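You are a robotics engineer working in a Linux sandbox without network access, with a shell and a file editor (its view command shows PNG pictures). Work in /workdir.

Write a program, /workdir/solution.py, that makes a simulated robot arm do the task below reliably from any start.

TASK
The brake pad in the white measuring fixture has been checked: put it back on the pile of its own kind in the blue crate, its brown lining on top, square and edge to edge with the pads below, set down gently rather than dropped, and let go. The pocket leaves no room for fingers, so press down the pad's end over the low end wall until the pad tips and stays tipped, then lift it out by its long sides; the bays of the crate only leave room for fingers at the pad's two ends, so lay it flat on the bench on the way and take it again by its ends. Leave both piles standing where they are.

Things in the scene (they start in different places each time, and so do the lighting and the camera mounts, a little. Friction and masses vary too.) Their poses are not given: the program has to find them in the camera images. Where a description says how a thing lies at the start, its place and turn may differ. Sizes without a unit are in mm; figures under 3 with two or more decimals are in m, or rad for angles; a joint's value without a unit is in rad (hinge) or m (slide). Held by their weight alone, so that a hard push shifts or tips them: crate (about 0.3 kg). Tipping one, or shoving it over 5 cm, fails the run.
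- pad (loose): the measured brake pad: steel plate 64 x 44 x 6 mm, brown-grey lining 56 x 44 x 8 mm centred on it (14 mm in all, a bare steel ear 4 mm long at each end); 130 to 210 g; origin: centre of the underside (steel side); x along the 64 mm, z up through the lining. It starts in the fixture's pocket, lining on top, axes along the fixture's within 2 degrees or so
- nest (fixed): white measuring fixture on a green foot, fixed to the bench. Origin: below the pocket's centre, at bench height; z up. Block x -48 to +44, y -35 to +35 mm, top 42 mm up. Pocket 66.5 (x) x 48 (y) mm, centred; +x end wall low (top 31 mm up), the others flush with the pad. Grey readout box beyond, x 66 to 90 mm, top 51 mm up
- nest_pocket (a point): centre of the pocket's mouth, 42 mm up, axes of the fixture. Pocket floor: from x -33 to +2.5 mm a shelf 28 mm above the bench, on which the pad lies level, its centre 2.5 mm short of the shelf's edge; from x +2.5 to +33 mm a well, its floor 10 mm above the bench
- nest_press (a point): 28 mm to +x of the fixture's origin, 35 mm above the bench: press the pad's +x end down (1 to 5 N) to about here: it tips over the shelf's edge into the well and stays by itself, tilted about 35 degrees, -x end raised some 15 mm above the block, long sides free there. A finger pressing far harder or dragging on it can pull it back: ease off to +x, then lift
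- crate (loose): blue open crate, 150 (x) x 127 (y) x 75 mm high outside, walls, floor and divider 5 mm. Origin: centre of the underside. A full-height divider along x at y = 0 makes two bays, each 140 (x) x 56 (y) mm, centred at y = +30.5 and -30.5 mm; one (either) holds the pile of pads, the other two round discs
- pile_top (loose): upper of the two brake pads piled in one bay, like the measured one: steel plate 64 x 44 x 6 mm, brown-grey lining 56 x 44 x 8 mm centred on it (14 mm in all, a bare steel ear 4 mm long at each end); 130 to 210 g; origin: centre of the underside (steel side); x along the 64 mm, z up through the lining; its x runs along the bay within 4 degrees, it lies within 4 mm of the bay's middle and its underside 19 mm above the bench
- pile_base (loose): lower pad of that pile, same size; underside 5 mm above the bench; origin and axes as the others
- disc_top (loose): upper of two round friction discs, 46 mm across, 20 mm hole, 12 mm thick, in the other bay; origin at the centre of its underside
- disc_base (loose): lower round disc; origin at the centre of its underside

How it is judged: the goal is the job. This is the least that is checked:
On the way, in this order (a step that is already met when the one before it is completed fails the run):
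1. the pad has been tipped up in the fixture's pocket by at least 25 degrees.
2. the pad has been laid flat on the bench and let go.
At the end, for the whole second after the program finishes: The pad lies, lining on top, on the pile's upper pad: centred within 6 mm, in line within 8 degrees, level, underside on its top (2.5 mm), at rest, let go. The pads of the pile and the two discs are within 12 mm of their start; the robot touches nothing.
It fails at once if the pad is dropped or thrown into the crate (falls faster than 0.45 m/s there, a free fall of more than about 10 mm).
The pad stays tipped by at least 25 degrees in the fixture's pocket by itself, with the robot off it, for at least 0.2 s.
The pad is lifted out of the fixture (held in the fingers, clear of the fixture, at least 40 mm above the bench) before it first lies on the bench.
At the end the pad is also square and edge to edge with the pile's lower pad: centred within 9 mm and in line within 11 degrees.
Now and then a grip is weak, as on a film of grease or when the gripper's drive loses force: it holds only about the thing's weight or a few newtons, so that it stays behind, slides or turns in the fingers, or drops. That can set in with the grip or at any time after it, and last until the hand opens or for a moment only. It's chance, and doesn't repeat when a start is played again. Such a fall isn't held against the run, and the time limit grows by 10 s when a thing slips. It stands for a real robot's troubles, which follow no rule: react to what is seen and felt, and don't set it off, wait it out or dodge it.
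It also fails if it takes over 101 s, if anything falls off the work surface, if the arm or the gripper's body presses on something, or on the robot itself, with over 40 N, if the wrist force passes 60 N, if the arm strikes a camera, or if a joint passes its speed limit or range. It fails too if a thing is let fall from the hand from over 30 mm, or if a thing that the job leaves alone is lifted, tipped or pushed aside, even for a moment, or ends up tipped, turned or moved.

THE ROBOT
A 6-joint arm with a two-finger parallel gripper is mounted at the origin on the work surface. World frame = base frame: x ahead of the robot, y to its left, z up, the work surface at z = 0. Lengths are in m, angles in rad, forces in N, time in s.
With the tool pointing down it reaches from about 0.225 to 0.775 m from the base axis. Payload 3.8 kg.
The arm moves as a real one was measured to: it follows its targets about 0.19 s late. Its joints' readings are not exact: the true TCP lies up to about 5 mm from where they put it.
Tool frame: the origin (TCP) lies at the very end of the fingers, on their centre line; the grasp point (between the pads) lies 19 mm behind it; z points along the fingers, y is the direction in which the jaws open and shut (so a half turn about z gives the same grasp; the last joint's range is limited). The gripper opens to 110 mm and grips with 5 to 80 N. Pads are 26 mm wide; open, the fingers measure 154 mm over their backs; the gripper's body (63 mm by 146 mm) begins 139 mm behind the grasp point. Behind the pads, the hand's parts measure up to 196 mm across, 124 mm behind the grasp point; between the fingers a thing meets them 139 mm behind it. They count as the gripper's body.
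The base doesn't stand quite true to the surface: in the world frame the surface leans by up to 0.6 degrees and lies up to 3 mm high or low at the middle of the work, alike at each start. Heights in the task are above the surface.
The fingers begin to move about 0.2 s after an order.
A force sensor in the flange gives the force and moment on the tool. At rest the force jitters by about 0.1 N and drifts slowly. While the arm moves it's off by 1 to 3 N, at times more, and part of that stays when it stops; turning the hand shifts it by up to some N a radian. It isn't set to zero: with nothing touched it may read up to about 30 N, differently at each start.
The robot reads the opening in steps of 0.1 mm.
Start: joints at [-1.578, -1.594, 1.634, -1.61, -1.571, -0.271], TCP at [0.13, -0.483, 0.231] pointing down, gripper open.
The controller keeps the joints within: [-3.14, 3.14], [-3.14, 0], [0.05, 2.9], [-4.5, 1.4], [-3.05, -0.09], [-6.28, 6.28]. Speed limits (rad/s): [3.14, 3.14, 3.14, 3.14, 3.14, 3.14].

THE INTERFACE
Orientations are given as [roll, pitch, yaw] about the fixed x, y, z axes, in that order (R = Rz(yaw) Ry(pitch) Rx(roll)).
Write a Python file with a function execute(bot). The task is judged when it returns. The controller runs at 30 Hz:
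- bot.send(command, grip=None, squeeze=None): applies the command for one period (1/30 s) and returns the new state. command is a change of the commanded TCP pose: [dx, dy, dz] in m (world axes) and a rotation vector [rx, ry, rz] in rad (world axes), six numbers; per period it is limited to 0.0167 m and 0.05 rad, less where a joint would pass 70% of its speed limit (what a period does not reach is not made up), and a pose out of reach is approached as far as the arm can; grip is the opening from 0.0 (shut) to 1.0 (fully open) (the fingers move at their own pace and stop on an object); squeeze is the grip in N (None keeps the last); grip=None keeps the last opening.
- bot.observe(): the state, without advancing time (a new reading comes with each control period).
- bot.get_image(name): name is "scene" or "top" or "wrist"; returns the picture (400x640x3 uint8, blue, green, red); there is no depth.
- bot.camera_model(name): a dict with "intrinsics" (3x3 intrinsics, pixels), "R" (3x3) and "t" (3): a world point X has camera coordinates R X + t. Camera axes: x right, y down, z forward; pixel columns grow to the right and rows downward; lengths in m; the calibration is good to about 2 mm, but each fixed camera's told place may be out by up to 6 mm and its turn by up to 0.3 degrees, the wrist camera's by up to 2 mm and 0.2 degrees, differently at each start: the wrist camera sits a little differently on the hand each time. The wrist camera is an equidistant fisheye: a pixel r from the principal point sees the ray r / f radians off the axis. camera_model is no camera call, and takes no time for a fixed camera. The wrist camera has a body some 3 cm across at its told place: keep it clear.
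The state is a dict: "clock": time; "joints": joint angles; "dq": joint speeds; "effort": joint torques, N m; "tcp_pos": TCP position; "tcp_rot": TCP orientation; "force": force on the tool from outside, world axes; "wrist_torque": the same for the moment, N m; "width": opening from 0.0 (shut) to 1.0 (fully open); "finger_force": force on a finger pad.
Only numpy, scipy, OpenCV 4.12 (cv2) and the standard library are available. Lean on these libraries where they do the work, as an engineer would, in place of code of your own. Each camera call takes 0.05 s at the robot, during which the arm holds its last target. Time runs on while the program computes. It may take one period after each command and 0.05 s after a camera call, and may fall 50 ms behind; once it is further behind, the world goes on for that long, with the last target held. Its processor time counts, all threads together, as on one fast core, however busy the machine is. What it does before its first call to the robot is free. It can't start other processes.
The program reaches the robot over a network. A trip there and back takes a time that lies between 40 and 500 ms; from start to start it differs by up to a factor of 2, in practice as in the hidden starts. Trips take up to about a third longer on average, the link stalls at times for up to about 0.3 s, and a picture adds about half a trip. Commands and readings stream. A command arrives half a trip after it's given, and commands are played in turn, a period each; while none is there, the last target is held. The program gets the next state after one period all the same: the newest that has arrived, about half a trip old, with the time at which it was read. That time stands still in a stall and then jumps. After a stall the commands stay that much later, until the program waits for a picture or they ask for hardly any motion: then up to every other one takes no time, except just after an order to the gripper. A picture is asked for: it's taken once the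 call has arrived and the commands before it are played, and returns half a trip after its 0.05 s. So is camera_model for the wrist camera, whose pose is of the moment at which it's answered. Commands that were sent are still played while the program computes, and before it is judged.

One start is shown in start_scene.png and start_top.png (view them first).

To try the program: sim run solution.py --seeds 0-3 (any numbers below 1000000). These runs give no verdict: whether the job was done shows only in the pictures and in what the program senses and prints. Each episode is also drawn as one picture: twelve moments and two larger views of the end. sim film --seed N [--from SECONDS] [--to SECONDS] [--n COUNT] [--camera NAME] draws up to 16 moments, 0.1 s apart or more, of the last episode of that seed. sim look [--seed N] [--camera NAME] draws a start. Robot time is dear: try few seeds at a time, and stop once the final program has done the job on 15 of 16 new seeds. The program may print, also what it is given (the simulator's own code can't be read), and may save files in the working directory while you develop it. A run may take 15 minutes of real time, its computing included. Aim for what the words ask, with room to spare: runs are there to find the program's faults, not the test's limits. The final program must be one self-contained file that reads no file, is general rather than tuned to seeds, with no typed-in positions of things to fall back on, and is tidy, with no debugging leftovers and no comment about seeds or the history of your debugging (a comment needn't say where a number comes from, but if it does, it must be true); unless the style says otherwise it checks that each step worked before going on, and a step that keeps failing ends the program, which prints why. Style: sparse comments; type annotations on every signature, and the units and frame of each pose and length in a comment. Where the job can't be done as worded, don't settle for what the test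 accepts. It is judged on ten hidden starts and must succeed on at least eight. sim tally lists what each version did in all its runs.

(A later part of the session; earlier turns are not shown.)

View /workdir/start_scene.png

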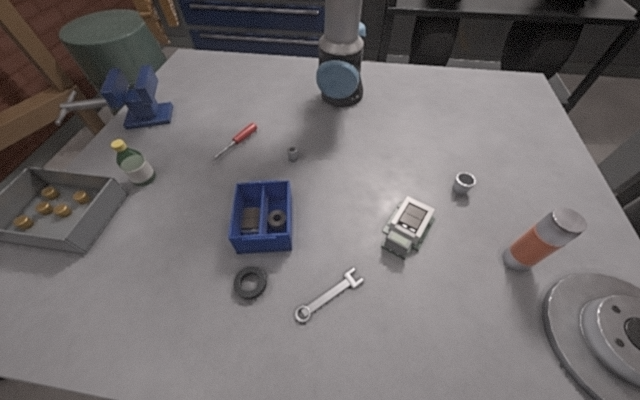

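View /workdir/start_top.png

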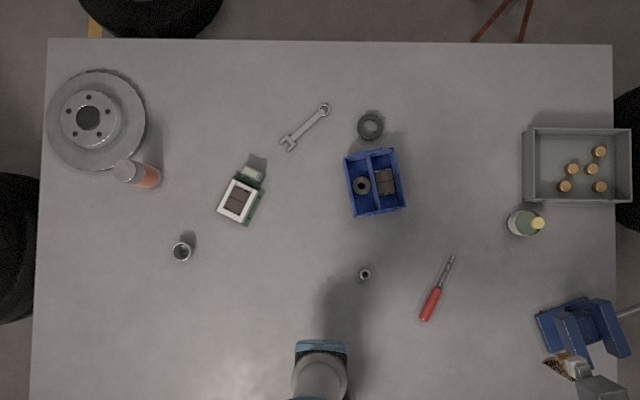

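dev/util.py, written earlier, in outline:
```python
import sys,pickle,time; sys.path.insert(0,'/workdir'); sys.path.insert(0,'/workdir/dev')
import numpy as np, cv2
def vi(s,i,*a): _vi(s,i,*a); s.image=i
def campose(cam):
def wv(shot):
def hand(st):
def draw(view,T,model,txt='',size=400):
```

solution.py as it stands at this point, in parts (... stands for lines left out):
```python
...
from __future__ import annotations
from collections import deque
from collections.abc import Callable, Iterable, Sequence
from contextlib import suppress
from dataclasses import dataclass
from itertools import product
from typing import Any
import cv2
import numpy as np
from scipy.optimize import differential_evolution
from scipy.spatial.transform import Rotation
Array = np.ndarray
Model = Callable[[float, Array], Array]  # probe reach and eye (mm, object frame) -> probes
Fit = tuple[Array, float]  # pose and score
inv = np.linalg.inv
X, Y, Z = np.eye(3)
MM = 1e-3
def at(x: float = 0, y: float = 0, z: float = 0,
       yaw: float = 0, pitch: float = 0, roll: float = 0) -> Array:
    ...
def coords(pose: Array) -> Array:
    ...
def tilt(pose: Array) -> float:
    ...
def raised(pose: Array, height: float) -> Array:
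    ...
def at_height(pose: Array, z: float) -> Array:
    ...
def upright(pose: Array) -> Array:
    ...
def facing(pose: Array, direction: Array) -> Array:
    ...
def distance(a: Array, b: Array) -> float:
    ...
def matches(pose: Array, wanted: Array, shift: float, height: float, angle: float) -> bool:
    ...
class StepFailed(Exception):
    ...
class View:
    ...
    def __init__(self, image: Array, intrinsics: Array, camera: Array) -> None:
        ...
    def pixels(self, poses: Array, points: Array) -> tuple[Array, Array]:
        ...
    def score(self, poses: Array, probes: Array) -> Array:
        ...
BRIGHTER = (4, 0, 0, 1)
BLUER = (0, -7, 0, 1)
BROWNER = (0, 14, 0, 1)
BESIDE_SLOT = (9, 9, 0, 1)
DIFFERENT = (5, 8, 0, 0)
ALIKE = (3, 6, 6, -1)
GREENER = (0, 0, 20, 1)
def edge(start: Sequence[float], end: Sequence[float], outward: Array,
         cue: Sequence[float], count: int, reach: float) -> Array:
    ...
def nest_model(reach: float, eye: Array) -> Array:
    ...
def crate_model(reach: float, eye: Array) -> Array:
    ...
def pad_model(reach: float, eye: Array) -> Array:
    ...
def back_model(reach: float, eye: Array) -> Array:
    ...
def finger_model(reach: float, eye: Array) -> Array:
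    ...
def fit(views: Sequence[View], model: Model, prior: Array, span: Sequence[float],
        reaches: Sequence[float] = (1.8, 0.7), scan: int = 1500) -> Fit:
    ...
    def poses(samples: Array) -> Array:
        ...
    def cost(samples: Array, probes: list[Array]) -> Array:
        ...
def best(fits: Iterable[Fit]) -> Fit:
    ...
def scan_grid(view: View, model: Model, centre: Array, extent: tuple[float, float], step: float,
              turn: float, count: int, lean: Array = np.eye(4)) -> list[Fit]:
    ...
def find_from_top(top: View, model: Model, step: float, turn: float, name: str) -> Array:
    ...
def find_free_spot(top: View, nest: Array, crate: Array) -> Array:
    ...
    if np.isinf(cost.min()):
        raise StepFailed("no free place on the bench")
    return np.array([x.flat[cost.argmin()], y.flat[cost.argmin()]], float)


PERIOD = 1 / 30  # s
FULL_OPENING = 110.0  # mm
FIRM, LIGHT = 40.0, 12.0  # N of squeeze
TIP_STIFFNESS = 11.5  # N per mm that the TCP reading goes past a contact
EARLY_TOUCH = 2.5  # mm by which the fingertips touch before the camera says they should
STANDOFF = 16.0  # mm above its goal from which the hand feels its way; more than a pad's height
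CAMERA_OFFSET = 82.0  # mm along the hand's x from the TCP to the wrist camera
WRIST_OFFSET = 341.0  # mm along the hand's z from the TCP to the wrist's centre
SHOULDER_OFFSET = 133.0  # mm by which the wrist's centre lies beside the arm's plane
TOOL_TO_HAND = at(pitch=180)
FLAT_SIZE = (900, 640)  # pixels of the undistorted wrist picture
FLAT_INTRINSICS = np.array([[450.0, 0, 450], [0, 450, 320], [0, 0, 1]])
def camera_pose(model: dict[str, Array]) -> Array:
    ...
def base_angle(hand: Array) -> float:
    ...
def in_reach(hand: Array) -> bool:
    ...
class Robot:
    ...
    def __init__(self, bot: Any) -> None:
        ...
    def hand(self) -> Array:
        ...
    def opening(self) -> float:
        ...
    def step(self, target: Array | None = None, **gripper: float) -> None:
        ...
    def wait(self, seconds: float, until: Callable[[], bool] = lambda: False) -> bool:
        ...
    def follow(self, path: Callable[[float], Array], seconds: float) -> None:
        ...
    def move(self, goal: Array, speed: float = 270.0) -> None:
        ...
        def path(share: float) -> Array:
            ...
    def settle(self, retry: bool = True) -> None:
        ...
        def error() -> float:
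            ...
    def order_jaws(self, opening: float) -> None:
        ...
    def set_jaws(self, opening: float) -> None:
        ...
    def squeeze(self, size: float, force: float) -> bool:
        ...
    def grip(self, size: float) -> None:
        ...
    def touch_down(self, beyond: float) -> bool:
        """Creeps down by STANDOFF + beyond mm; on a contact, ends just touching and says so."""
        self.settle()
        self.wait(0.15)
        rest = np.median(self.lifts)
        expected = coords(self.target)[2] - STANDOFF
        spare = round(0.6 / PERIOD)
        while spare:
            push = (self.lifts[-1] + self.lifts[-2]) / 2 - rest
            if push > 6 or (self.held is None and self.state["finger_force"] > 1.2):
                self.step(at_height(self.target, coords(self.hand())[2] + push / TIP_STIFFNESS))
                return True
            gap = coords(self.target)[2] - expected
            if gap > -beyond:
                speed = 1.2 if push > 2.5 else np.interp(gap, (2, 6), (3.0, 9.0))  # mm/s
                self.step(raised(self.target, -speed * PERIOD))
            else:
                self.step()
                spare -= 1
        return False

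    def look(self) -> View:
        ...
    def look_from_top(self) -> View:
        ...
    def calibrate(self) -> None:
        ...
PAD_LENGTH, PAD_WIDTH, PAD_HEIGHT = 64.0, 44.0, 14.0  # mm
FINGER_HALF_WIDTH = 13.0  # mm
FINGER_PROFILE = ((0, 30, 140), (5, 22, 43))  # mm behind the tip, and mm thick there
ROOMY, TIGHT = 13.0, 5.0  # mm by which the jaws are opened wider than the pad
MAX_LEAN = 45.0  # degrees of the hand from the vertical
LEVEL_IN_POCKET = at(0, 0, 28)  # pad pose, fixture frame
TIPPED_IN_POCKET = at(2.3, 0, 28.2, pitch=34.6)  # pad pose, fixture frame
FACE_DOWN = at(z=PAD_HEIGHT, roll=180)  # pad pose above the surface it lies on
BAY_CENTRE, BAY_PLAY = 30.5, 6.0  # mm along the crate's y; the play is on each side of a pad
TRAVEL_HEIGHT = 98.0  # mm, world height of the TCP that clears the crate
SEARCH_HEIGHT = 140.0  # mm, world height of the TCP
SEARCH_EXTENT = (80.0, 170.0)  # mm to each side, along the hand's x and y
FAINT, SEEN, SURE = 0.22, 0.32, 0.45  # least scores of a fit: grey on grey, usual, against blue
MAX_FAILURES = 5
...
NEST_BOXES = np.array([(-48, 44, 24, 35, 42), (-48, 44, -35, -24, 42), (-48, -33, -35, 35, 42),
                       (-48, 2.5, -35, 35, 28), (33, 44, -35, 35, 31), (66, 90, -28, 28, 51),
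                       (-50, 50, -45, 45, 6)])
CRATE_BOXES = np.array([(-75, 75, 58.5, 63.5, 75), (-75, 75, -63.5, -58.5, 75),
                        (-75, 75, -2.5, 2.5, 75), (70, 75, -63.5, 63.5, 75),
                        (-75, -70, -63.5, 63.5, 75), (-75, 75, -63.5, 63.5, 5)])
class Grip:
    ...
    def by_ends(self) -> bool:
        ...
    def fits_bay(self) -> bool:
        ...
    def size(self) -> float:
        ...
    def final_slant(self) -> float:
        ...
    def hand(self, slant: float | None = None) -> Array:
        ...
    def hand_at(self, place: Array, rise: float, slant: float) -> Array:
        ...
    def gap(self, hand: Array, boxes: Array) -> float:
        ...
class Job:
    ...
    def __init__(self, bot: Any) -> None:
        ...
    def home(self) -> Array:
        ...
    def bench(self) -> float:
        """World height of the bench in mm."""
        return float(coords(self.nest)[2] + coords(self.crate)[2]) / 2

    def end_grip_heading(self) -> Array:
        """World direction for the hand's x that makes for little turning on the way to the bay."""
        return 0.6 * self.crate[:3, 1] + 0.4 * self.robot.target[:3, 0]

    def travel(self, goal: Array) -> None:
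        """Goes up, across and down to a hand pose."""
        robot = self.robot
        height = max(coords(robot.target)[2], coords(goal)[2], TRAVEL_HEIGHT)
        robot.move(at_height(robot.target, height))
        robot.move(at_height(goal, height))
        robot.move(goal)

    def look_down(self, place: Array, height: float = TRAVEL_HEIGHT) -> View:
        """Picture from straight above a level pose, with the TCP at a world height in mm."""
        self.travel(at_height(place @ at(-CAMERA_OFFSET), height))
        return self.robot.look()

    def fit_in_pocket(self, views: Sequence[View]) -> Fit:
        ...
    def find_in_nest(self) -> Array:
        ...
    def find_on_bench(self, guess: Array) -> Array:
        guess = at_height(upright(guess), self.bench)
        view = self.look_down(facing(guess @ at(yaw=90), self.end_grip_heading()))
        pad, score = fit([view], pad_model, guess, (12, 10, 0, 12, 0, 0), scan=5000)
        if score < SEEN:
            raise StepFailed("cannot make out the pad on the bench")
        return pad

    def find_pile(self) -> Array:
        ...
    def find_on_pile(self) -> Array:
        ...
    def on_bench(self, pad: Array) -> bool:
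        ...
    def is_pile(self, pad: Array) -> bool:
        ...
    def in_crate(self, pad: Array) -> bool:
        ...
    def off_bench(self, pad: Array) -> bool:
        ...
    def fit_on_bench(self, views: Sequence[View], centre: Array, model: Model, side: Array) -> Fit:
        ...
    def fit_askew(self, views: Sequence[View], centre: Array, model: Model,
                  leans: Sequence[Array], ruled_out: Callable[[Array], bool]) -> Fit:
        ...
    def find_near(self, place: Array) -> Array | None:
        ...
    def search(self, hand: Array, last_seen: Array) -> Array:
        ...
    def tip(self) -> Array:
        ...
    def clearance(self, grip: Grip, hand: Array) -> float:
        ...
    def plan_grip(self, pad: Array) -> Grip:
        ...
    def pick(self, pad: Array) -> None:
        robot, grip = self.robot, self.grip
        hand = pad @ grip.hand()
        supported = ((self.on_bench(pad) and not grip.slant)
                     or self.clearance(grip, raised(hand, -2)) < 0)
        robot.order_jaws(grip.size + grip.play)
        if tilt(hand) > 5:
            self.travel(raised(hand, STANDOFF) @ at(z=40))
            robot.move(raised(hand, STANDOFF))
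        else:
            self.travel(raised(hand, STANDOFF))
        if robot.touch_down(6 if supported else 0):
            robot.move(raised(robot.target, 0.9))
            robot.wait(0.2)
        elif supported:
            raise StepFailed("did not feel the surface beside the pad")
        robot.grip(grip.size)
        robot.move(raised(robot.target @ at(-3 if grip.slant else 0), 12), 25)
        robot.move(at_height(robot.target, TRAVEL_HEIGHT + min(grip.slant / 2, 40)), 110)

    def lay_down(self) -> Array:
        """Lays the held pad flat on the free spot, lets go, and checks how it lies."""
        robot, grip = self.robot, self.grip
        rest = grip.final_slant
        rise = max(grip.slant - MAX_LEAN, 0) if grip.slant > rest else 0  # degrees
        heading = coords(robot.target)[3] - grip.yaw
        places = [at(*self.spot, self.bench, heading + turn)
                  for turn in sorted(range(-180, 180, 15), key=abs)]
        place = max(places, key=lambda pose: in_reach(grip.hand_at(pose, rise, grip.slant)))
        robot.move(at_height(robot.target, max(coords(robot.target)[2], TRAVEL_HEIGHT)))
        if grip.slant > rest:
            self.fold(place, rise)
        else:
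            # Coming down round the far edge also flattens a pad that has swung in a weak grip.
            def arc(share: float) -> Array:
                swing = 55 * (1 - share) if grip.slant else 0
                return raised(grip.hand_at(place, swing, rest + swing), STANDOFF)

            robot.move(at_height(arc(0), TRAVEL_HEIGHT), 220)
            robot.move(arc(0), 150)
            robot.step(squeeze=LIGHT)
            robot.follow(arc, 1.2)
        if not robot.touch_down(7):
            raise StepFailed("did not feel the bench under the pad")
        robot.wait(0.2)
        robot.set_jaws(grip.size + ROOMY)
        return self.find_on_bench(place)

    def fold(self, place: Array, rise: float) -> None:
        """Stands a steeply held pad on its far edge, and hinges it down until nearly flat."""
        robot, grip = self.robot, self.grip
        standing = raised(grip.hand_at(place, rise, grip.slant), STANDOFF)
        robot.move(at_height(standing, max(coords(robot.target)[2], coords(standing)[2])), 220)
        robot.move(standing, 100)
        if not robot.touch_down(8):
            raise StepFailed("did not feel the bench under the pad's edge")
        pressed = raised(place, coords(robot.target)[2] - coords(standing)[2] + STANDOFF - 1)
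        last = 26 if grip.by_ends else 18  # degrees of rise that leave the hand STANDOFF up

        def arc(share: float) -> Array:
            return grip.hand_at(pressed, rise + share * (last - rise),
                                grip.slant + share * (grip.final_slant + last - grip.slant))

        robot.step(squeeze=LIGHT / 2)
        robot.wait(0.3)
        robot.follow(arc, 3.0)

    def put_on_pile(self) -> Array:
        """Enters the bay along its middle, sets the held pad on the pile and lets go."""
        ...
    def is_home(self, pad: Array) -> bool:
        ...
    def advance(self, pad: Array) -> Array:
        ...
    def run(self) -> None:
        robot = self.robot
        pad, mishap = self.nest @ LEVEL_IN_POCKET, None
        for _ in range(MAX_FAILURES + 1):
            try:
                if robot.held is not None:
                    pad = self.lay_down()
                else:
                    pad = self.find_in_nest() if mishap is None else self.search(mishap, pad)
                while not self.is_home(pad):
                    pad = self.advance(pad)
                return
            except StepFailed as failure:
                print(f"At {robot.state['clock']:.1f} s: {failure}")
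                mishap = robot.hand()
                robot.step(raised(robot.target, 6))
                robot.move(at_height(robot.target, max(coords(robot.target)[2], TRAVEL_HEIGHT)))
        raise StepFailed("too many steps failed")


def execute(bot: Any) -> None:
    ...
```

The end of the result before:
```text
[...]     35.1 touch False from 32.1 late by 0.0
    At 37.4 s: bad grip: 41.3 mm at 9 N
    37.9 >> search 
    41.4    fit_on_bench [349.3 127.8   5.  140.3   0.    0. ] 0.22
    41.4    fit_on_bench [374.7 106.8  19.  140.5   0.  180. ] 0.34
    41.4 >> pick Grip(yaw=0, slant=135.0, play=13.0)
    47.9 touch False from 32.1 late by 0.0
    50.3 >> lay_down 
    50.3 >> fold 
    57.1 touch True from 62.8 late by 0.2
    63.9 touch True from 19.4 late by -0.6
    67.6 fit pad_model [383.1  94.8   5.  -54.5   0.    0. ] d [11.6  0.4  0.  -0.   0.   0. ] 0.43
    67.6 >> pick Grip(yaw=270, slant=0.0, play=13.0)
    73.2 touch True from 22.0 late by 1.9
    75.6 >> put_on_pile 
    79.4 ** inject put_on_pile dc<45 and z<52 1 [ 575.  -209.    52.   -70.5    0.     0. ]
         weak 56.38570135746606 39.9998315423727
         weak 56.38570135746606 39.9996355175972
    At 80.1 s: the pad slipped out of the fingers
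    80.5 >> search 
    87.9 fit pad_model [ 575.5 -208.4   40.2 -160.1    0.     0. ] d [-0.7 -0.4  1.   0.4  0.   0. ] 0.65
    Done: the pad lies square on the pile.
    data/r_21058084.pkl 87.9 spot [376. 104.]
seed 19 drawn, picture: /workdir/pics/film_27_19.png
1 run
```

```bash
cd /workdir; cat > dev/stats.py <<'E'
from util import *
import glob
rows=[]
for f in sorted(glob.glob('data/r_*.pkl')):
    if f<sys.argv[1]: continue
    L=pickle.load(open(f,'rb')); F=L['fits']; S=L['states']
    fz=[coords(inv(x[2])@x[4]) for x in F if x[1]=='finger_model'][0]
    ne=[x for x in F if x[1]=='nest_model' and x[0][0]>0]
    if len(ne)<2: continue
    t0,t1=ne[0][6],ne[1][6]; N=ne[1][4]
    press=max(s[0]['finger_force'] for s in S if t0<s[0]['clock']<t1)*2
    c=[s for s in S if s[0]['clock']>t1 and s[0]['finger_force']>0.3][0]; e=coords(inv(N)@hand(c[0]))[2]-42
    pf=[x for x in F if x[1]=='pad_model']
    fin=coords(inv(raised(L['job']['pile'],14))@pf[-1][4]) if 'pile' in L['job'] else np.zeros(6)
    # touch-down speed / peak push at the last release
    k=max(i for i,s in enumerate(S) if s[2] is not None); fzs=np.array([s[0]['force'][2] for s in S[k-45:k+3]])
    print(f[7:15],'fingerz %.1f nest touch err %.1f press N %.1f'%(fz[2],e,press),'final',fin[[0,1,3]],'set-down N %.0f'%(fzs.max()-np.median(fzs[:10])),'t',round(S[-1][0]['clock']))
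    rows.append((fz[2],e))
r=np.array(rows); p=np.polyfit(*r.T,1); print(p.round(2).tolist(),r[:,1].std().round(2),(r[:,1]-np.polyval(p,r[:,0])).std().round(2))
E
python3 dev/stats.py data/r_186
```

```text
18658674 fingerz 3.4 nest touch err -0.5 press N 1.0 final [-1.6  0.4  0.3] set-down N 12 t 48
18660221 fingerz 0.4 nest touch err 0.9 press N 2.2 final [-2.3 -0.1  0.7] set-down N 11 t 49
18662960 fingerz 1.1 nest touch err 0.6 press N 1.6 final [-0.6  0.4  0.3] set-down N 13 t 49
18663683 fingerz 3.5 nest touch err -1.4 press N 0.6 final [-1.  -0.2 -0.5] set-down N 17 t 52
18936030 fingerz 2.6 nest touch err 0.0 press N 1.1 final [-1.2  0.2  0.1] set-down N 16 t 87
18997985 fingerz 1.9 nest touch err -0.3 press N 0.9 final [0. 0. 0.] set-down N 2 t 29
19183376 fingerz 2.2 nest touch err -0.5 press N 1.0 final [0. 0. 0.] set-down N 2 t 101
19581400 fingerz 2.2 nest touch err -0.3 press N 1.0 final [-0.9 -0.1 -0.4] set-down N 16 t 73
19722705 fingerz 1.9 nest touch err -0.2 press N 0.9 final [-0.3 -0.  -0.1] set-down N 12 t 76
19877982 fingerz 0.8 nest touch err 1.2 press N 1.7 final [-1.1 -0.2  0.2] set-down N 11 t 63
20094474 fingerz 1.2 nest touch err 1.4 press N 1.8 final [ -14.3 -254.2  -35.9] set-down N 7 t 111
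20394016 fingerz 3.5 nest touch err -0.6 press N 0.5 final [ 16.4 -38.2  71. ] set-down N 4 t 94
20483457 fingerz 3.1 nest touch err -0.8 press N 0.4 final [-0.7  0.1  0. ] set-down N 11 t 47
20483617 fingerz 2.1 nest touch err -0.3 press N 0.9 final [-0.6 -0.1  0.6] set-down N 12 t 50
20485507 fingerz 2.8 nest touch err 0.1 press N 1.1 final [-1.4  0.2 -0.2] set-down N 19 t 50
20499538 fingerz 2.0 nest touch err -0.2 press N 0.9 final [-1.5 -0.7  0.7] set-down N 11 t 60
20574558 fingerz 3.1 nest touch err -2.2 press N 0.5 final [ 0.  -0.3  0.1] set-down N 10 t 49
20577823 fingerz 4.0 nest touch err -0.4 press N 0.7 final [-0.  -0.2 -0.4] set-down N 14 t 51
20895975 fingerz 3.5 nest touch err -0.5 press N 0.5 final [-1.2 -1.6  0.2] set-down N 13 t 94
21058084 fingerz 1.7 nest touch err -0.3 press N 1.2 final [-0.7 -0.4  0.4] set-down N 16 t 88
[-0.61, 1.22] 0.8 0.54
```

```bash
cd /workdir; python3 - <<'E'
s=open('solution.py').read()
def rep(a,b):
    global s
    assert s.count(a)==1,(s.count(a),a)
    s=s.replace(a,b)
rep('''        supported = ((self.on_bench(pad) and not grip.slant)
                     or self.clearance(grip, raised(hand, -2)) < 0)
''','''        # Beside a pad that lies flat on the bench or tipped in the pocket there is a surface to feel.
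        supported = ((self.on_bench(pad) and not grip.slant)
                     or matches(pad, self.nest @ TIPPED_IN_POCKET, 0.1, 0.1, 0.1))
''')
rep("(12, 10, 0, 12, 0, 0), scan=5000)","(18, 18, 0, 12, 0, 0), scan=8000)")
rep("FIRM, LIGHT = 40.0, 12.0  # N of squeeze","FIRM, EASED, LIGHT, HINGED = 40.0, 22.0, 12.0, 6.0  # N of squeeze")
rep("robot.step(squeeze=LIGHT)\n","robot.step(squeeze=EASED)\n")
rep("squeeze=LIGHT / 2","squeeze=HINGED")
rep("np.interp(gap, (2, 6), (3.0, 9.0))","np.interp(gap, (1.5, 6), (2.4, 9.0))")
rep('''            try:
                if robot.held is not None:''','''            try:
                if mishap is not None:
                    robot.step(raised(robot.target, 6))
                    self.rise()
                if robot.held is not None:''')
rep('''                mishap = robot.hand()
                robot.step(raised(robot.target, 6))
                robot.move(at_height(robot.target, max(coords(robot.target)[2], TRAVEL_HEIGHT)))
''','''                mishap = robot.hand()
''')
rep('''        robot.move(at_height(robot.target, max(coords(robot.target)[2], TRAVEL_HEIGHT)))
        if grip.slant > rest''','''        if grip.slant > rest''')
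a=s.index("    def travel("); b=s.index("    def look_down")
s=s[:a]+'''    def rise(self, height: float = TRAVEL_HEIGHT) -> None:
        """Goes straight up to at least a world height in mm."""
        self.robot.move(at_height(self.robot.target, max(coords(self.robot.target)[2], height)))

    def travel(self, goal: Array) -> None:
        """Goes up, across and down to a hand pose."""
        self.rise(max(coords(goal)[2], TRAVEL_HEIGHT))
        self.robot.move(at_height(goal, coords(self.robot.target)[2]))
        self.robot.move(goal)

'''+s[b:]
open('solution.py','w').write(s)
E
cat > dev/swing.py <<'E'

# dev: hold the pad at a steeper slant than lay_down is told, as after a swing in the fingers
_pick=Job.pick
def pk(s,pad):
    if 'sw' not in CUR:
        CUR['sw']=1; g=s.grip; s.grip=Grip(0,68.0); _pick(s,pad); s.grip=g
    else: _pick(s,pad)
Job.pick=pk
E
cat solution.py dev/rec.py dev/swing.py > run_S.py; sim run run_S.py --seeds 10 | grep -v " fit [ncf]"; cat -n solution.py
```

```text
seed 10: ran (48.94 s, 2.56 s of it while the program computed)
  peaks (forces smoothed over 0.04 s; joint_speed as a share of its limit): {'wrist_N': 16.41, 'joint_speed': 0.6}
  printed:
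    5.5 fit pad_model [ 642.8 -298.3   23.7 -165.1    0.     0. ] d [-5.8  3.8  1.  -1.2  0.   0. ] 0.65
    5.5 fit pad_model [ 612.1 -237.    21.7 -164.4    0.     0. ] d [ 6.6 -2.5 -1.  -0.5  0.   0. ] 0.31
    8.1 fit pad_model [644.   84.6  33.1 -14.4   0.    0. ] d [ 0.6  2.2  1.  -0.3  0.   0. ] 0.5
    8.1 fit pad_model [643.2  83.4  34.9 -18.   37.5  -2.1] d [-3.2  0.8  0.8 -3.   3.   0. ] 0.24
    8.1 >> tip 
    13.6 fit pad_model [641.   83.6  32.5 -15.2   0.    0. ] d [-1.9  0.5  1.  -1.2  0.   0. ] 0.27
    13.6 fit pad_model [645.2  82.5  32.9 -14.7  36.   -0.4] d [-0.5  0.4  1.  -0.5  1.4 -0. ] 0.55
    13.6 >> pick Grip(yaw=0, slant=68.0, play=13.0)
    18.2 touch True from 66.0 late by -1.9
    20.3 >> lay_down 
    26.9 touch True from 29.3 late by -0.4
    31.4 fit pad_model [ 547.3 -103.     3.6  -14.2    0.     0. ] d [ 3.   1.8  0.  -0.2  0.   0. ] 0.46
    31.4 >> pick Grip(yaw=270, slant=0.0, play=13.0)
    36.6 touch True from 20.6 late by 0.3
    39.0 >> put_on_pile 
    44.8 touch True from 54.7 late by -0.2
    47.5 fit pad_model [ 643.9 -298.2   38.6 -164.8    0.     0. ] d [-1.1  0.2  1.   0.3  0.   0. ] 0.66
    Done: the pad lies square on the pile.
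    data/r_21216945.pkl 47.5 spot [ 544. -104.]
seed 10 drawn, picture: /workdir/pics/film_28_10.png
1 run
     1	"""Moves the measured brake pad from its fixture onto the pile in the crate.
     2	
     3	Poses are 4x4 transforms in m, in the world frame unless stated otherwise; model
     4	dimensions are in mm, in the frame of their own object. The hand frame has its origin
     5	at the TCP, z back along the fingers, y along the jaws and x towards the wrist camera.
     6	"""
     7	from __future__ import annotations
     8	
     9	from collections import deque
    10	from collections.abc import Callable, Iterable, Sequence
    11	from contextlib import suppress
    12	from dataclasses import dataclass
    13	from itertools import product
    14	from typing import Any
    15	
    16	import cv2
    17	import numpy as np
    18	from scipy.optimize import differential_evolution
    19	from scipy.spatial.transform import Rotation
    20	
    21	Array = np.ndarray
    22	Model = Callable[[float, Array], Array]  # probe reach and eye (mm, object frame) -> probes
    23	Fit = tuple[Array, float]  # pose and score
    24	inv = np.linalg.inv
    25	X, Y, Z = np.eye(3)
    26	MM = 1e-3
    27	
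    28	
    29	def at(x: float = 0, y: float = 0, z: float = 0,
    30	       yaw: float = 0, pitch: float = 0, roll: float = 0) -> Array:
    31	    """Pose (m) from a shift in mm and angles in degrees, in the parent frame."""
    32	    pose = np.eye(4)
    33	    pose[:3, :3] = Rotation.from_euler("ZYX", [yaw, pitch, roll], degrees=True).as_matrix()
    34	    pose[:3, 3] = np.array([x, y, z]) * MM
    35	    return pose
    36	
    37	
    38	def coords(pose: Array) -> Array:
    39	    """Inverse of at(): x, y, z in mm; yaw, pitch, roll in degrees."""
    40	    angles = Rotation.from_matrix(pose[:3, :3]).as_euler("ZYX", degrees=True)
    41	    return np.r_[pose[:3, 3] / MM, angles]
    42	
    43	
    44	def tilt(pose: Array) -> float:
    45	    """Degrees between the z axes of a pose and of its parent frame."""
    46	    return float(np.degrees(np.arccos(np.clip(pose[2, 2], -1, 1))))
    47	
    48	
    49	def raised(pose: Array, height: float) -> Array:
    50	    """The pose moved up by a height in mm."""
    51	    return at(z=height) @ pose
    52	
    53	
    54	def at_height(pose: Array, z: float) -> Array:
    55	    """The pose moved up or down to a world height in mm."""
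    56	    return raised(pose, z - pose[2, 3] / MM)
    57	
    58	
    59	def upright(pose: Array) -> Array:
    60	    """The pose with its pitch and roll taken out."""
    61	    return at(*coords(pose)[:4])
    62	
    63	
    64	def facing(pose: Array, direction: Array) -> Array:
    65	    """The pose, or its half turn about z if that has its x axis nearer a world direction."""
    66	    return pose if pose[:3, 0] @ direction >= 0 else pose @ at(yaw=180)
    67	
    68	
    69	def distance(a: Array, b: Array) -> float:
    70	    """Horizontal distance between two poses in mm."""
    71	    return float(np.linalg.norm((a - b)[:2, 3]) / MM)
    72	
    73	
    74	def matches(pose: Array, wanted: Array, shift: float, height: float, angle: float) -> bool:
    75	    """Whether a pad lies as wanted, either way round: tolerances in mm and degrees."""
    76	    x, y, z, *angles = coords(inv(wanted) @ facing(pose, wanted[:3, 0]))
    77	    return bool(np.hypot(x, y) < shift and abs(z) < height and np.linalg.norm(angles) < angle)
    78	
    79	
    80	class StepFailed(Exception):
    81	    """A step did not have its intended result."""
    82	
    83	
    84	class View:
    85	    """A pinhole picture as brightness, warmth (red - blue) and greenness."""
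    86	
    87	    def __init__(self, image: Array, intrinsics: Array, camera: Array) -> None:
    88	        self.eye = camera[:, 3]  # m, world frame, homogeneous
    89	        self.projection = intrinsics @ inv(camera)[:3]
    90	        mix = np.array([[1 / 3, 1 / 3, 1 / 3], [-1, 0, 1], [-0.5, 1, -0.5]])
    91	        colour = cv2.transform(cv2.GaussianBlur(image.astype(np.float32), (0, 0), 0.8), mix)
    92	        self.features = colour / (cv2.blur(colour[..., 0], (25, 25)) + 8)[..., None]
    93	
    94	    def pixels(self, poses: Array, points: Array) -> tuple[Array, Array]:
    95	        """Columns and rows of points (mm, object frame) for each object pose."""
    96	        local = np.c_[points * MM, np.ones(len(points))].T.astype(np.float32)
    97	        h = (self.projection @ poses).astype(np.float32) @ local
    98	        return h[:, 0] / h[:, 2], h[:, 1] / h[:, 2]
    99	
   100	    def score(self, poses: Array, probes: Array) -> Array:
   101	        """Mean agreement (-1 to 1) of the probes with the picture, for each pose."""
   102	        u, v = self.pixels(poses, np.vstack([probes[:, :3], probes[:, 3:6]]))
   103	        seen = cv2.remap(self.features, u, v, cv2.INTER_LINEAR, borderMode=cv2.BORDER_REPLICATE)
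   104	        step = (seen[:, :len(probes)] - seen[:, len(probes):]) * np.float32(probes[:, 6:9])
   105	        ones = np.ones(3, np.float32)
   106	        size, kind = np.sqrt(step ** 2 @ ones), probes[:, 9]
   107	        contrast = np.select([kind > 0, kind < 0], [step @ ones, -size], size)
   108	        return (contrast / (1 + np.abs(contrast))).mean(axis=1)
   109	
   110	
   111	# Cues: gains on the features' step from outside to inside, then the kind of step that is
   112	# expected: 1 for one of that sign, 0 for any, -1 for none.
   113	BRIGHTER = (4, 0, 0, 1)
   114	BLUER = (0, -7, 0, 1)
   115	BROWNER = (0, 14, 0, 1)
   116	BESIDE_SLOT = (9, 9, 0, 1)
   117	DIFFERENT = (5, 8, 0, 0)
   118	ALIKE = (3, 6, 6, -1)
   119	GREENER = (0, 0, 20, 1)
   120	
   121	
   122	def edge(start: Sequence[float], end: Sequence[float], outward: Array,
   123	         cue: Sequence[float], count: int, reach: float) -> Array:
   124	    """Probes, one per row: a point each side of an edge (mm, object frame) and a cue."""
   125	    points = np.linspace(start, end, 2 * count + 1)[1::2]
   126	    return np.c_[points - reach * outward, points + reach * outward, np.tile(cue, (count, 1))]
   127	
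   128	
   129	def nest_model(reach: float, eye: Array) -> Array:
   130	    """The white rim; from afar, the readout and the green foot tell the two ends apart."""
   131	    probes = [edge((-48, -33, 42), (-48, 33, 42), -X, BRIGHTER, 12, reach),
   132	              edge((-33.25, -22, 42), (-33.25, 22, 42), X, BRIGHTER, 4, reach),
   133	              edge((44, -22, 31), (44, 22, 31), X, BRIGHTER, 6, reach)]
   134	    for s in (1, -1):
   135	        probes += [edge((-46, 35 * s, 42), (42, 35 * s, 42), s * Y, BRIGHTER, 14, reach),
   136	                   edge((-31, 24 * s, 42), (28, 24 * s, 42), -s * Y, BRIGHTER, 5, reach),
   137	                   edge((44, 26 * s, 42), (44, 33 * s, 42), X, BRIGHTER, 3, reach)]
   138	    if reach > 2:
   139	        probes += [edge((67, -12, 51), (67, 12, 51), -X, BRIGHTER, 6, 11),
   140	                   edge((-4, -20, 20), (-4, 20, 20), -X, GREENER, 6, 60)]
   141	    return np.vstack(probes)
   142	
   143	
   144	def crate_model(reach: float, eye: Array) -> Array:
   145	    """The crate's outline: of each wall the rim, or the foot if its outside shows."""
   146	    probes = []
   147	    for s in (1, -1):
   148	        z = 0 if s * eye[1] > 63.5 else 75
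   149	        probes.append(edge((-70, 63.5 * s, z), (70, 63.5 * s, z), s * Y, BLUER, 16, reach))
   150	        z = 0 if s * eye[0] > 75 else 75
   151	        for y in (-60, 36):
   152	            probes.append(edge((75 * s, y, z), (75 * s, y + 24, z), s * X, BLUER, 6, reach))
   153	    return np.vstack(probes)
   154	
   155	
   156	def pad_model(reach: float, eye: Array) -> Array:
   157	    """The lining's face with its slot, and the steel plate's outline where it shows."""
   158	    probes = []
   159	    for s in (1, -1):
   160	        slot = edge((1.5 * s, -21, 14), (1.5 * s, 21, 14), -s * X, BESIDE_SLOT, 12, reach)
   161	        slot[:, 3] = s * max(1.5 - reach, 0)
   162	        side = 0 if s * eye[1] > 22 else 14
   163	        end = 0 if s * eye[0] > 32 else 6
   164	        lining = 6 if s * eye[0] > 28 else 14
   165	        probes += [slot,
   166	                   edge((-27, 22 * s, 14), (27, 22 * s, 14), s * Y, DIFFERENT, 8, reach),
   167	                   edge((-27, 22 * s, side), (27, 22 * s, side), s * Y, DIFFERENT, 3, reach),
   168	                   edge((-27, 22 * s, side), (27, 22 * s, side), s * Y, BROWNER, 7, reach),
   169	                   edge((28 * s, -21, lining), (28 * s, 21, lining), s * X, BROWNER, 7, reach),
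   170	                   edge((28 * s, -21, 14), (28 * s, 21, 14), s * X, DIFFERENT, 4, reach)]
   171	        if s * eye[0] - 32 > -0.4 * eye[2]:
   172	            probes.append(edge((32 * s, -21, end), (32 * s, 21, end), s * X, DIFFERENT, 5, reach))
   173	    return np.vstack(probes)
   174	
   175	
   176	def back_model(reach: float, eye: Array) -> Array:
   177	    """The pad from behind: its plain steel back, and the lining's sides where they show."""
   178	    probes = []
   179	    for s in (1, -1):
   180	        probes += [edge((-31, 22 * s, 0), (31, 22 * s, 0), s * Y, DIFFERENT, 14, reach),
   181	                   edge((32 * s, -21, 0), (32 * s, 21, 0), s * X, DIFFERENT, 12, reach),
   182	                   edge((-26, 9 * s, 0), (26, 9 * s, 0), Y, ALIKE, 5, 9),
   183	                   edge((14 * s, -16, 0), (14 * s, 16, 0), X, ALIKE, 4, 14)]
   184	        if s * eye[1] > 0.5 * abs(eye[2]):
   185	            probes += [edge((-27, 22 * s, 6), (27, 22 * s, 6), -Z, BROWNER, 14, reach),
   186	                       edge((-27, 22 * s, 14), (27, 22 * s, 14), Z, BROWNER, 14, reach)]
   187	        if s * eye[0] > 0.8 * abs(eye[2]):
   188	            probes.append(edge((28 * s, -21, 14), (28 * s, 21, 14), Z, BROWNER, 14, reach))
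   189	    return np.vstack(probes)
   190	
   191	
   192	def finger_model(reach: float, eye: Array) -> Array:
   193	    """Tips and far edges of the fully open fingers, in the hand frame."""
   194	    probes = []
   195	    for s in (1, -1):
   196	        probes += [edge((-11, 55 * s, 0), (10, 55 * s, 0), -s * Y, DIFFERENT, 10, reach),
   197	                   edge((-13, 55 * s, 2), (-13, 55 * s, 30), -X, DIFFERENT, 10, 1.6 * reach)]
   198	    return np.vstack(probes)
   199	
   200	
   201	def fit(views: Sequence[View], model: Model, prior: Array, span: Sequence[float],
   202	        reaches: Sequence[float] = (1.8, 0.7), scan: int = 1500) -> Fit:
   203	    """Best pose and its score within span of prior: mm and degrees as in at(), object frame."""
   204	    free = np.flatnonzero(span)
   205	    limit = np.array(span, float)[free]
   206	    rng = np.random.default_rng(0)
   207	
   208	    def poses(samples: Array) -> Array:
   209	        offsets = np.zeros((len(samples), 6))
   210	        offsets[:, free] = samples
   211	        moves = np.tile(np.eye(4), (len(samples), 1, 1))
   212	        moves[:, :3, :3] = Rotation.from_euler("ZYX", offsets[:, 3:], degrees=True).as_matrix()
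   213	        moves[:, :3, 3] = offsets[:, :3] * MM
   214	        return prior @ moves
   215	
   216	    def cost(samples: Array, probes: list[Array]) -> Array:
   217	        candidates = poses(samples.T)
   218	        return -np.mean([v.score(candidates, p) for v, p in zip(views, probes)], axis=0)
   219	
   220	    pose, samples = prior, rng.uniform(-limit, limit, (scan, len(free)))
   221	    for reach in reaches:
   222	        probes = [model(reach, (inv(pose) @ v.eye)[:3] / MM) for v in views]
   223	        samples = samples[np.argsort(cost(samples.T, probes))[:15 * len(free)]]
   224	        result = differential_evolution(
   225	            cost, np.c_[-limit, limit], args=(probes,), init=samples, maxiter=8 * len(free),
   226	            mutation=(0.4, 0.9), recombination=0.9, tol=1e-4, polish=False,
   227	            vectorized=True, updating="deferred", seed=0)
   228	        pose = poses(result.x[None])[0]
   229	        spread = np.minimum(limit, 1.5 * reach)
   230	        samples = np.clip(result.x + rng.uniform(-spread, spread, (400, len(free))), -limit, limit)
   231	    return pose, -float(result.fun)
   232	
   233	
   234	def best(fits: Iterable[Fit]) -> Fit:
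   235	    return max(fits, key=lambda item: item[1], default=(np.eye(4), 0.0))
   236	
   237	
   238	def scan_grid(view: View, model: Model, centre: Array, extent: tuple[float, float], step: float,
   239	              turn: float, count: int, lean: Array = np.eye(4)) -> list[Fit]:
   240	    """Best distinct poses on a grid: +-extent and step in mm, yaws from 0 to turn degrees."""
   241	    grid = np.mgrid[-extent[0]:extent[0]:step, -extent[1]:extent[1]:step].reshape(2, -1).T
   242	    probes = model(0.65 * step, 1000 * lean[2, :3])
   243	    yaws = np.arange(0, turn, 12)
   244	    moves = np.array([np.tile(at(yaw=yaw) @ lean, (len(grid), 1, 1)) for yaw in yaws])
   245	    moves[:, :, :2, 3] = grid * MM
   246	    scores = np.array([view.score(centre @ layer, probes) for layer in moves])
   247	    found = []
   248	    for _ in range(count):
   249	        layer, cell = np.unravel_index(scores.argmax(), scores.shape)
   250	        found.append((centre @ moves[layer, cell], float(scores[layer, cell])))
   251	        near = np.linalg.norm(grid - grid[cell], axis=1) < 2.5 * step
   252	        scores[np.ix_(np.arange(layer - 2, layer + 3) % len(yaws), near)] = -1
   253	    return found
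   254	
   255	
   256	def find_from_top(top: View, model: Model, step: float, turn: float, name: str) -> Array:
< truncated lines 281-633 >
...     crate, score = fit([view], crate_model, self.crate, (18, 18, 10, 6, 0, 0), (4, 2, 1))
   610	        pile, pile_score = best(
   611	            fit([view], pad_model, crate @ at(0, side * BAY_CENTRE, 19), (24, 7, 1, 7, 0, 0),
   612	                scan=5000) for side in (1, -1))
   613	        if min(score, pile_score) < SURE:
   614	            raise StepFailed("cannot make out the pile in the crate")
   615	        self.crate = crate
   616	        return pile
   617	
   618	    def find_on_pile(self) -> Array:
   619	        view = self.look_down(self.crate @ at(yaw=90))
   620	        pad, score = fit([view], pad_model, self.home, (20, 8, 1, 12, 0, 0), scan=6000)
   621	        if score < SURE:
   622	            raise StepFailed("cannot make out the pad on the pile")
   623	        return pad
   624	
   625	    def on_bench(self, pad: Array) -> bool:
   626	        """Whether the pad lies flat on the bench, either side up."""
   627	        centre = coords(pad @ at(z=PAD_HEIGHT / 2))[2]
   628	        return not 8 < tilt(pad) < 172 and centre < self.bench + PAD_HEIGHT
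   629	
   630	    def is_pile(self, pad: Array) -> bool:
   631	        return matches(pad, self.pile, 12, 9, 20)
   632	
   633	    def in_crate(self, pad: Array) -> bool:
   634	        return bool(np.all(np.abs(coords(inv(self.crate) @ pad)[:2]) < (84, 72)))
   635	
   636	    def off_bench(self, pad: Array) -> bool:
   637	        """Whether the pad is over the fixture or the crate."""
   638	        x, y = coords(inv(self.nest) @ pad)[:2]
   639	        return (-58 < x < 100 and abs(y) < 46) or self.in_crate(pad)
   640	
   641	    def fit_on_bench(self, views: Sequence[View], centre: Array, model: Model, side: Array) -> Fit:
   642	        """Best fit of a pad that lies near a place, posed on the bench's plane as side says."""
   643	        guesses = scan_grid(views[0], model, centre, SEARCH_EXTENT, 4.5, 180, 60, side)
   644	        free = [guess for guess, _ in guesses if not self.off_bench(guess)]
   645	        return best(fit(views, model, guess, (7, 7, 0, 12, 0, 0), scan=600) for guess in free[:4])
   646	
   647	    def fit_askew(self, views: Sequence[View], centre: Array, model: Model,
   648	                  leans: Sequence[Array], ruled_out: Callable[[Array], bool]) -> Fit:
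   649	        """Best fit of a pad that lies anyhow near a place, starting from some ways to lean."""
   650	        fits = []
   651	        for lean, z in product(leans, (18, 40)):
   652	            guesses = scan_grid(views[0], model, raised(centre, z), SEARCH_EXTENT, 6, 360, 30, lean)
   653	            fits += [fit(views, model, guess, (14, 14, 25, 14, 25, 25), (3, 1.5), 2500)
   654	                     for guess in [pose for pose, _ in guesses if not ruled_out(pose)][:1]]
   655	        rough, _ = best(item for item in fits if not ruled_out(item[0]))
   656	        pad, score = fit(views, model, rough, (3, 3, 5, 4, 8, 8), (1.2, 0.7), 500)
   657	        return pad, 0.0 if ruled_out(pad) else score
   658	
   659	    def find_near(self, place: Array) -> Array | None:
   660	        """The pad's pose if it lies near a place. The likely ways to lie are tried first."""
   661	        thing = min(self.nest, self.crate, key=lambda pose: distance(pose, place))
   662	        centre = at_height(upright(facing(thing, X)), self.bench)
   663	        centre[:2, 3] = place[:2, 3]
   664	        views = [self.look_down(centre @ at(x), SEARCH_HEIGHT) for x in (-20, 55)]
   665	        if distance(self.nest, place) < 130 and self.fit_in_pocket(views)[1] > SEEN:
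   666	            return self.find_in_nest()
   667	        if distance(self.crate, place) < 130:
   668	            pad, score = best(fit(views, pad_model, guess, (20, 8, 2, 12, 0, 0), scan=4000)
   669	                              for guess in (self.pile, self.home))
   670	            if score > SURE and not self.is_pile(pad):
   671	                return self.find_on_pile()
   672	        pad, score = self.fit_on_bench(views, centre, pad_model, at())
   673	        if score > SEEN:
   674	            return self.find_on_bench(pad)
   675	        face_down, back_score = self.fit_on_bench(views, centre, back_model, FACE_DOWN)
   676	        if back_score > SEEN:
   677	            return face_down
   678	        views.append(self.look_down(centre @ at(20, -np.copysign(50, place[1, 3])), SEARCH_HEIGHT))
   679	        pad, score = self.fit_askew(views, centre, pad_model,
   680	                                    (at(), at(pitch=40), at(roll=40)), self.is_pile)
   681	        if score > (SURE if self.in_crate(pad) else SEEN + 0.03):
   682	            return pad
   683	        if back_score > FAINT:
   684	            return face_down
   685	        pad, score = self.fit_askew(views, centre, back_model,
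   686	                                    (at(roll=95), at(roll=130), at(pitch=135)), self.off_bench)
   687	        return pad if score > FAINT else None
   688	
   689	    def search(self, hand: Array, last_seen: Array) -> Array:
   690	        """Finds the pad after a step has failed with the hand at a pose."""
   691	        if distance(hand, last_seen) < 45:
   692	            with suppress(StepFailed):
   693	                if self.on_bench(last_seen) and tilt(last_seen) < 90:
   694	                    return self.find_on_bench(last_seen)
   695	                if matches(last_seen, self.nest @ LEVEL_IN_POCKET, 5, 5, 40):
   696	                    return self.find_in_nest()
   697	        self.robot.order_jaws(0)
   698	        for place in (hand, at(*self.spot), self.nest, self.crate):
   699	            pad = self.find_near(place)
   700	            if pad is not None:
   701	                return pad
   702	        raise StepFailed("cannot find the pad")
   703	
   704	    def tip(self) -> Array:
   705	        """Presses the pad's end down along its arc, eases off, and checks that it stays."""
   706	        robot = self.robot
   707	        robot.order_jaws(0)
   708	        self.travel(self.nest @ at(26, 0, 46))
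   709	        robot.move(self.nest @ at(27, 0, 41), 12)
   710	        robot.move(self.nest @ at(32, 0, 33.5), 8)
   711	        robot.wait(0.4)
   712	        robot.move(self.nest @ at(40, 0, 36.5), 20)
   713	        pad = self.find_in_nest()
   714	        if tilt(pad) < 25:
   715	            raise StepFailed("the pad did not stay tipped")
   716	        return pad
   717	
   718	    def clearance(self, grip: Grip, hand: Array) -> float:
   719	        """mm between the open fingers and the fixture or the crate."""
   720	        return min(grip.gap(inv(self.nest) @ hand, NEST_BOXES),
   721	                   grip.gap(inv(self.crate) @ hand, CRATE_BOXES))
   722	
   723	    def plan_grip(self, pad: Array) -> Grip:
   724	        """The grip that keeps the fingers clear and the hand upright; by the ends if it can."""
   725	        costs = {}
   726	        for yaw, play in product((0, 90, 180, 270), (ROOMY, TIGHT)):
   727	            up = (pad @ at(yaw=yaw))[2, :3]
   728	            slope = float(np.degrees(np.arctan2(-up[0], up[2])) + 90) % 360 - 90
   729	            for slant in (0, slope / 2, min(slope, 90 + MAX_LEAN)):
   730	                grip = Grip(yaw, slant if slant > 10 else 0.0, play)
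   731	                hand = pad @ grip.hand()
   732	                gap = self.clearance(grip, hand)
   733	                ahead = self.end_grip_heading() if grip.by_ends else X
   734	                if tilt(hand) < MAX_LEAN + 3 and in_reach(hand) and gap > -2:
   735	                    costs[grip] = (tilt(hand) / 5 + grip.slant / 15 - 2 * min(gap, 2) - play / 10
   736	                                   + grip.by_ends * (3 if grip.slant else -3) - hand[:3, 0] @ ahead)
   737	        if not costs:
   738	            raise StepFailed("the pad lies where the fingers have no room")
   739	        return min(costs, key=costs.__getitem__)
   740	
   741	    def pick(self, pad: Array) -> None:
   742	        robot, grip = self.robot, self.grip
   743	        hand = pad @ grip.hand()
   744	        # Beside a pad that lies flat on the bench or tipped in the pocket there is a surface to feel.
   745	        supported = ((self.on_bench(pad) and not grip.slant)
   746	                     or matches(pad, self.nest @ TIPPED_IN_POCKET, 0.1, 0.1, 0.1))
   747	        robot.order_jaws(grip.size + grip.play)
   748	        if tilt(hand) > 5:
   749	            self.travel(raised(hand, STANDOFF) @ at(z=40))
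   750	            robot.move(raised(hand, STANDOFF))
   751	        else:
   752	            self.travel(raised(hand, STANDOFF))
   753	        if robot.touch_down(6 if supported else 0):
   754	            robot.move(raised(robot.target, 0.9))
   755	            robot.wait(0.2)
   756	        elif supported:
   757	            raise StepFailed("did not feel the surface beside the pad")
   758	        robot.grip(grip.size)
   759	        robot.move(raised(robot.target @ at(-3 if grip.slant else 0), 12), 25)
   760	        robot.move(at_height(robot.target, TRAVEL_HEIGHT + min(grip.slant / 2, 40)), 110)
   761	
   762	    def lay_down(self) -> Array:
   763	        """Lays the held pad flat on the free spot, lets go, and checks how it lies."""
   764	        robot, grip = self.robot, self.grip
   765	        rest = grip.final_slant
   766	        rise = max(grip.slant - MAX_LEAN, 0) if grip.slant > rest else 0  # degrees
   767	        heading = coords(robot.target)[3] - grip.yaw
   768	        places = [at(*self.spot, self.bench, heading + turn)
   769	                  for turn in sorted(range(-180, 180, 15), key=abs)]
   770	        place = max(places, key=lambda pose: in_reach(grip.hand_at(pose, rise, grip.slant)))
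   771	        if grip.slant > rest:
   772	            self.fold(place, rise)
   773	        else:
   774	            # Coming down round the far edge also flattens a pad that has swung in a weak grip.
   775	            def arc(share: float) -> Array:
   776	                swing = 55 * (1 - share) if grip.slant else 0
   777	                return raised(grip.hand_at(place, swing, rest + swing), STANDOFF)
   778	
   779	            robot.move(at_height(arc(0), TRAVEL_HEIGHT), 220)
   780	            robot.move(arc(0), 150)
   781	            robot.step(squeeze=EASED)
   782	            robot.follow(arc, 1.2)
   783	        if not robot.touch_down(7):
   784	            raise StepFailed("did not feel the bench under the pad")
   785	        robot.wait(0.2)
   786	        robot.set_jaws(grip.size + ROOMY)
   787	        return self.find_on_bench(place)
   788	
   789	    def fold(self, place: Array, rise: float) -> None:
   790	        """Stands a steeply held pad on its far edge, and hinges it down until nearly flat."""
   791	        robot, grip = self.robot, self.grip
   792	        standing = raised(grip.hand_at(place, rise, grip.slant), STANDOFF)
   793	        robot.move(at_height(standing, max(coords(robot.target)[2], coords(standing)[2])), 220)
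   794	        robot.move(standing, 100)
   795	        if not robot.touch_down(8):
   796	            raise StepFailed("did not feel the bench under the pad's edge")
   797	        pressed = raised(place, coords(robot.target)[2] - coords(standing)[2] + STANDOFF - 1)
   798	        last = 26 if grip.by_ends else 18  # degrees of rise that leave the hand STANDOFF up
   799	
   800	        def arc(share: float) -> Array:
   801	            return grip.hand_at(pressed, rise + share * (last - rise),
   802	                                grip.slant + share * (grip.final_slant + last - grip.slant))
   803	
   804	        robot.step(squeeze=HINGED)
   805	        robot.wait(0.3)
   806	        robot.follow(arc, 3.0)
   807	
   808	    def put_on_pile(self) -> Array:
   809	        """Enters the bay along its middle, sets the held pad on the pile and lets go."""
   810	        robot = self.robot
   811	        x, y, z, yaw = coords(inv(self.crate) @ self.home)[:4]
   812	        middle = np.copysign(BAY_CENTRE, y)
   813	        play = max(BAY_PLAY - 1 - PAD_LENGTH / 2 * abs(np.sin(np.radians(yaw))), 0)
   814	        hold = Grip(90).hand()
   815	        entry = self.crate @ at(x, middle, z) @ hold
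   816	        goal = self.crate @ at(x, np.clip(y, middle - play, middle + play), z, yaw) @ hold
   817	        robot.move(at_height(entry, TRAVEL_HEIGHT), 220)
   818	        robot.move(raised(entry, STANDOFF + 3), 60)
   819	        robot.move(raised(goal, STANDOFF), 15)
   820	        # No contact is felt if the pad slides in a weak grip, but it then lies on the pile too.
   821	        robot.touch_down(6)
   822	        robot.wait(0.25)
   823	        robot.set_jaws(PAD_LENGTH + TIGHT)
   824	        pad = self.find_on_pile()
   825	        if not self.is_home(pad):
   826	            raise StepFailed("the pad is not square on the pile")
   827	        return pad
   828	
   829	    def is_home(self, pad: Array) -> bool:
   830	        return matches(pad, self.home, 3.5, 3, 4)
   831	
   832	    def advance(self, pad: Array) -> Array:
   833	        """Does the next step; returns the pad's pose as seen after it."""
   834	        if matches(pad, self.nest @ LEVEL_IN_POCKET, 1, 1, 1):
   835	            return self.tip()
   836	        self.grip = self.plan_grip(pad)
   837	        if self.grip.fits_bay and (self.on_bench(pad) or matches(pad, self.home, 25, 3, 15)):
   838	            if self.pile_in_doubt and self.on_bench(pad):
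   839	                self.pile, self.pile_in_doubt = self.find_pile(), False
   840	            self.pick(pad)
   841	            self.pile_in_doubt = True
   842	            return self.put_on_pile()
   843	        self.pick(pad)
   844	        return self.lay_down()
   845	
   846	    def run(self) -> None:
   847	        robot = self.robot
   848	        pad, mishap = self.nest @ LEVEL_IN_POCKET, None
   849	        for _ in range(MAX_FAILURES + 1):
   850	            try:
   851	                if mishap is not None:
   852	                    robot.step(raised(robot.target, 6))
   853	                    self.rise()
   854	                if robot.held is not None:
   855	                    pad = self.lay_down()
   856	                else:
   857	                    pad = self.find_in_nest() if mishap is None else self.search(mishap, pad)
   858	                while not self.is_home(pad):
   859	                    pad = self.advance(pad)
   860	                return
   861	            except StepFailed as failure:
   862	                print(f"At {robot.state['clock']:.1f} s: {failure}")
   863	                mishap = robot.hand()
   864	        raise StepFailed("too many steps failed")
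   865	
   866	
   867	def execute(bot: Any) -> None:
   868	    try:
   869	        Job(bot).run()
   870	        print("Done: the pad lies square on the pile.")
   871	    except StepFailed as failure:
   872	        print(f"Stopped: {failure}")
```

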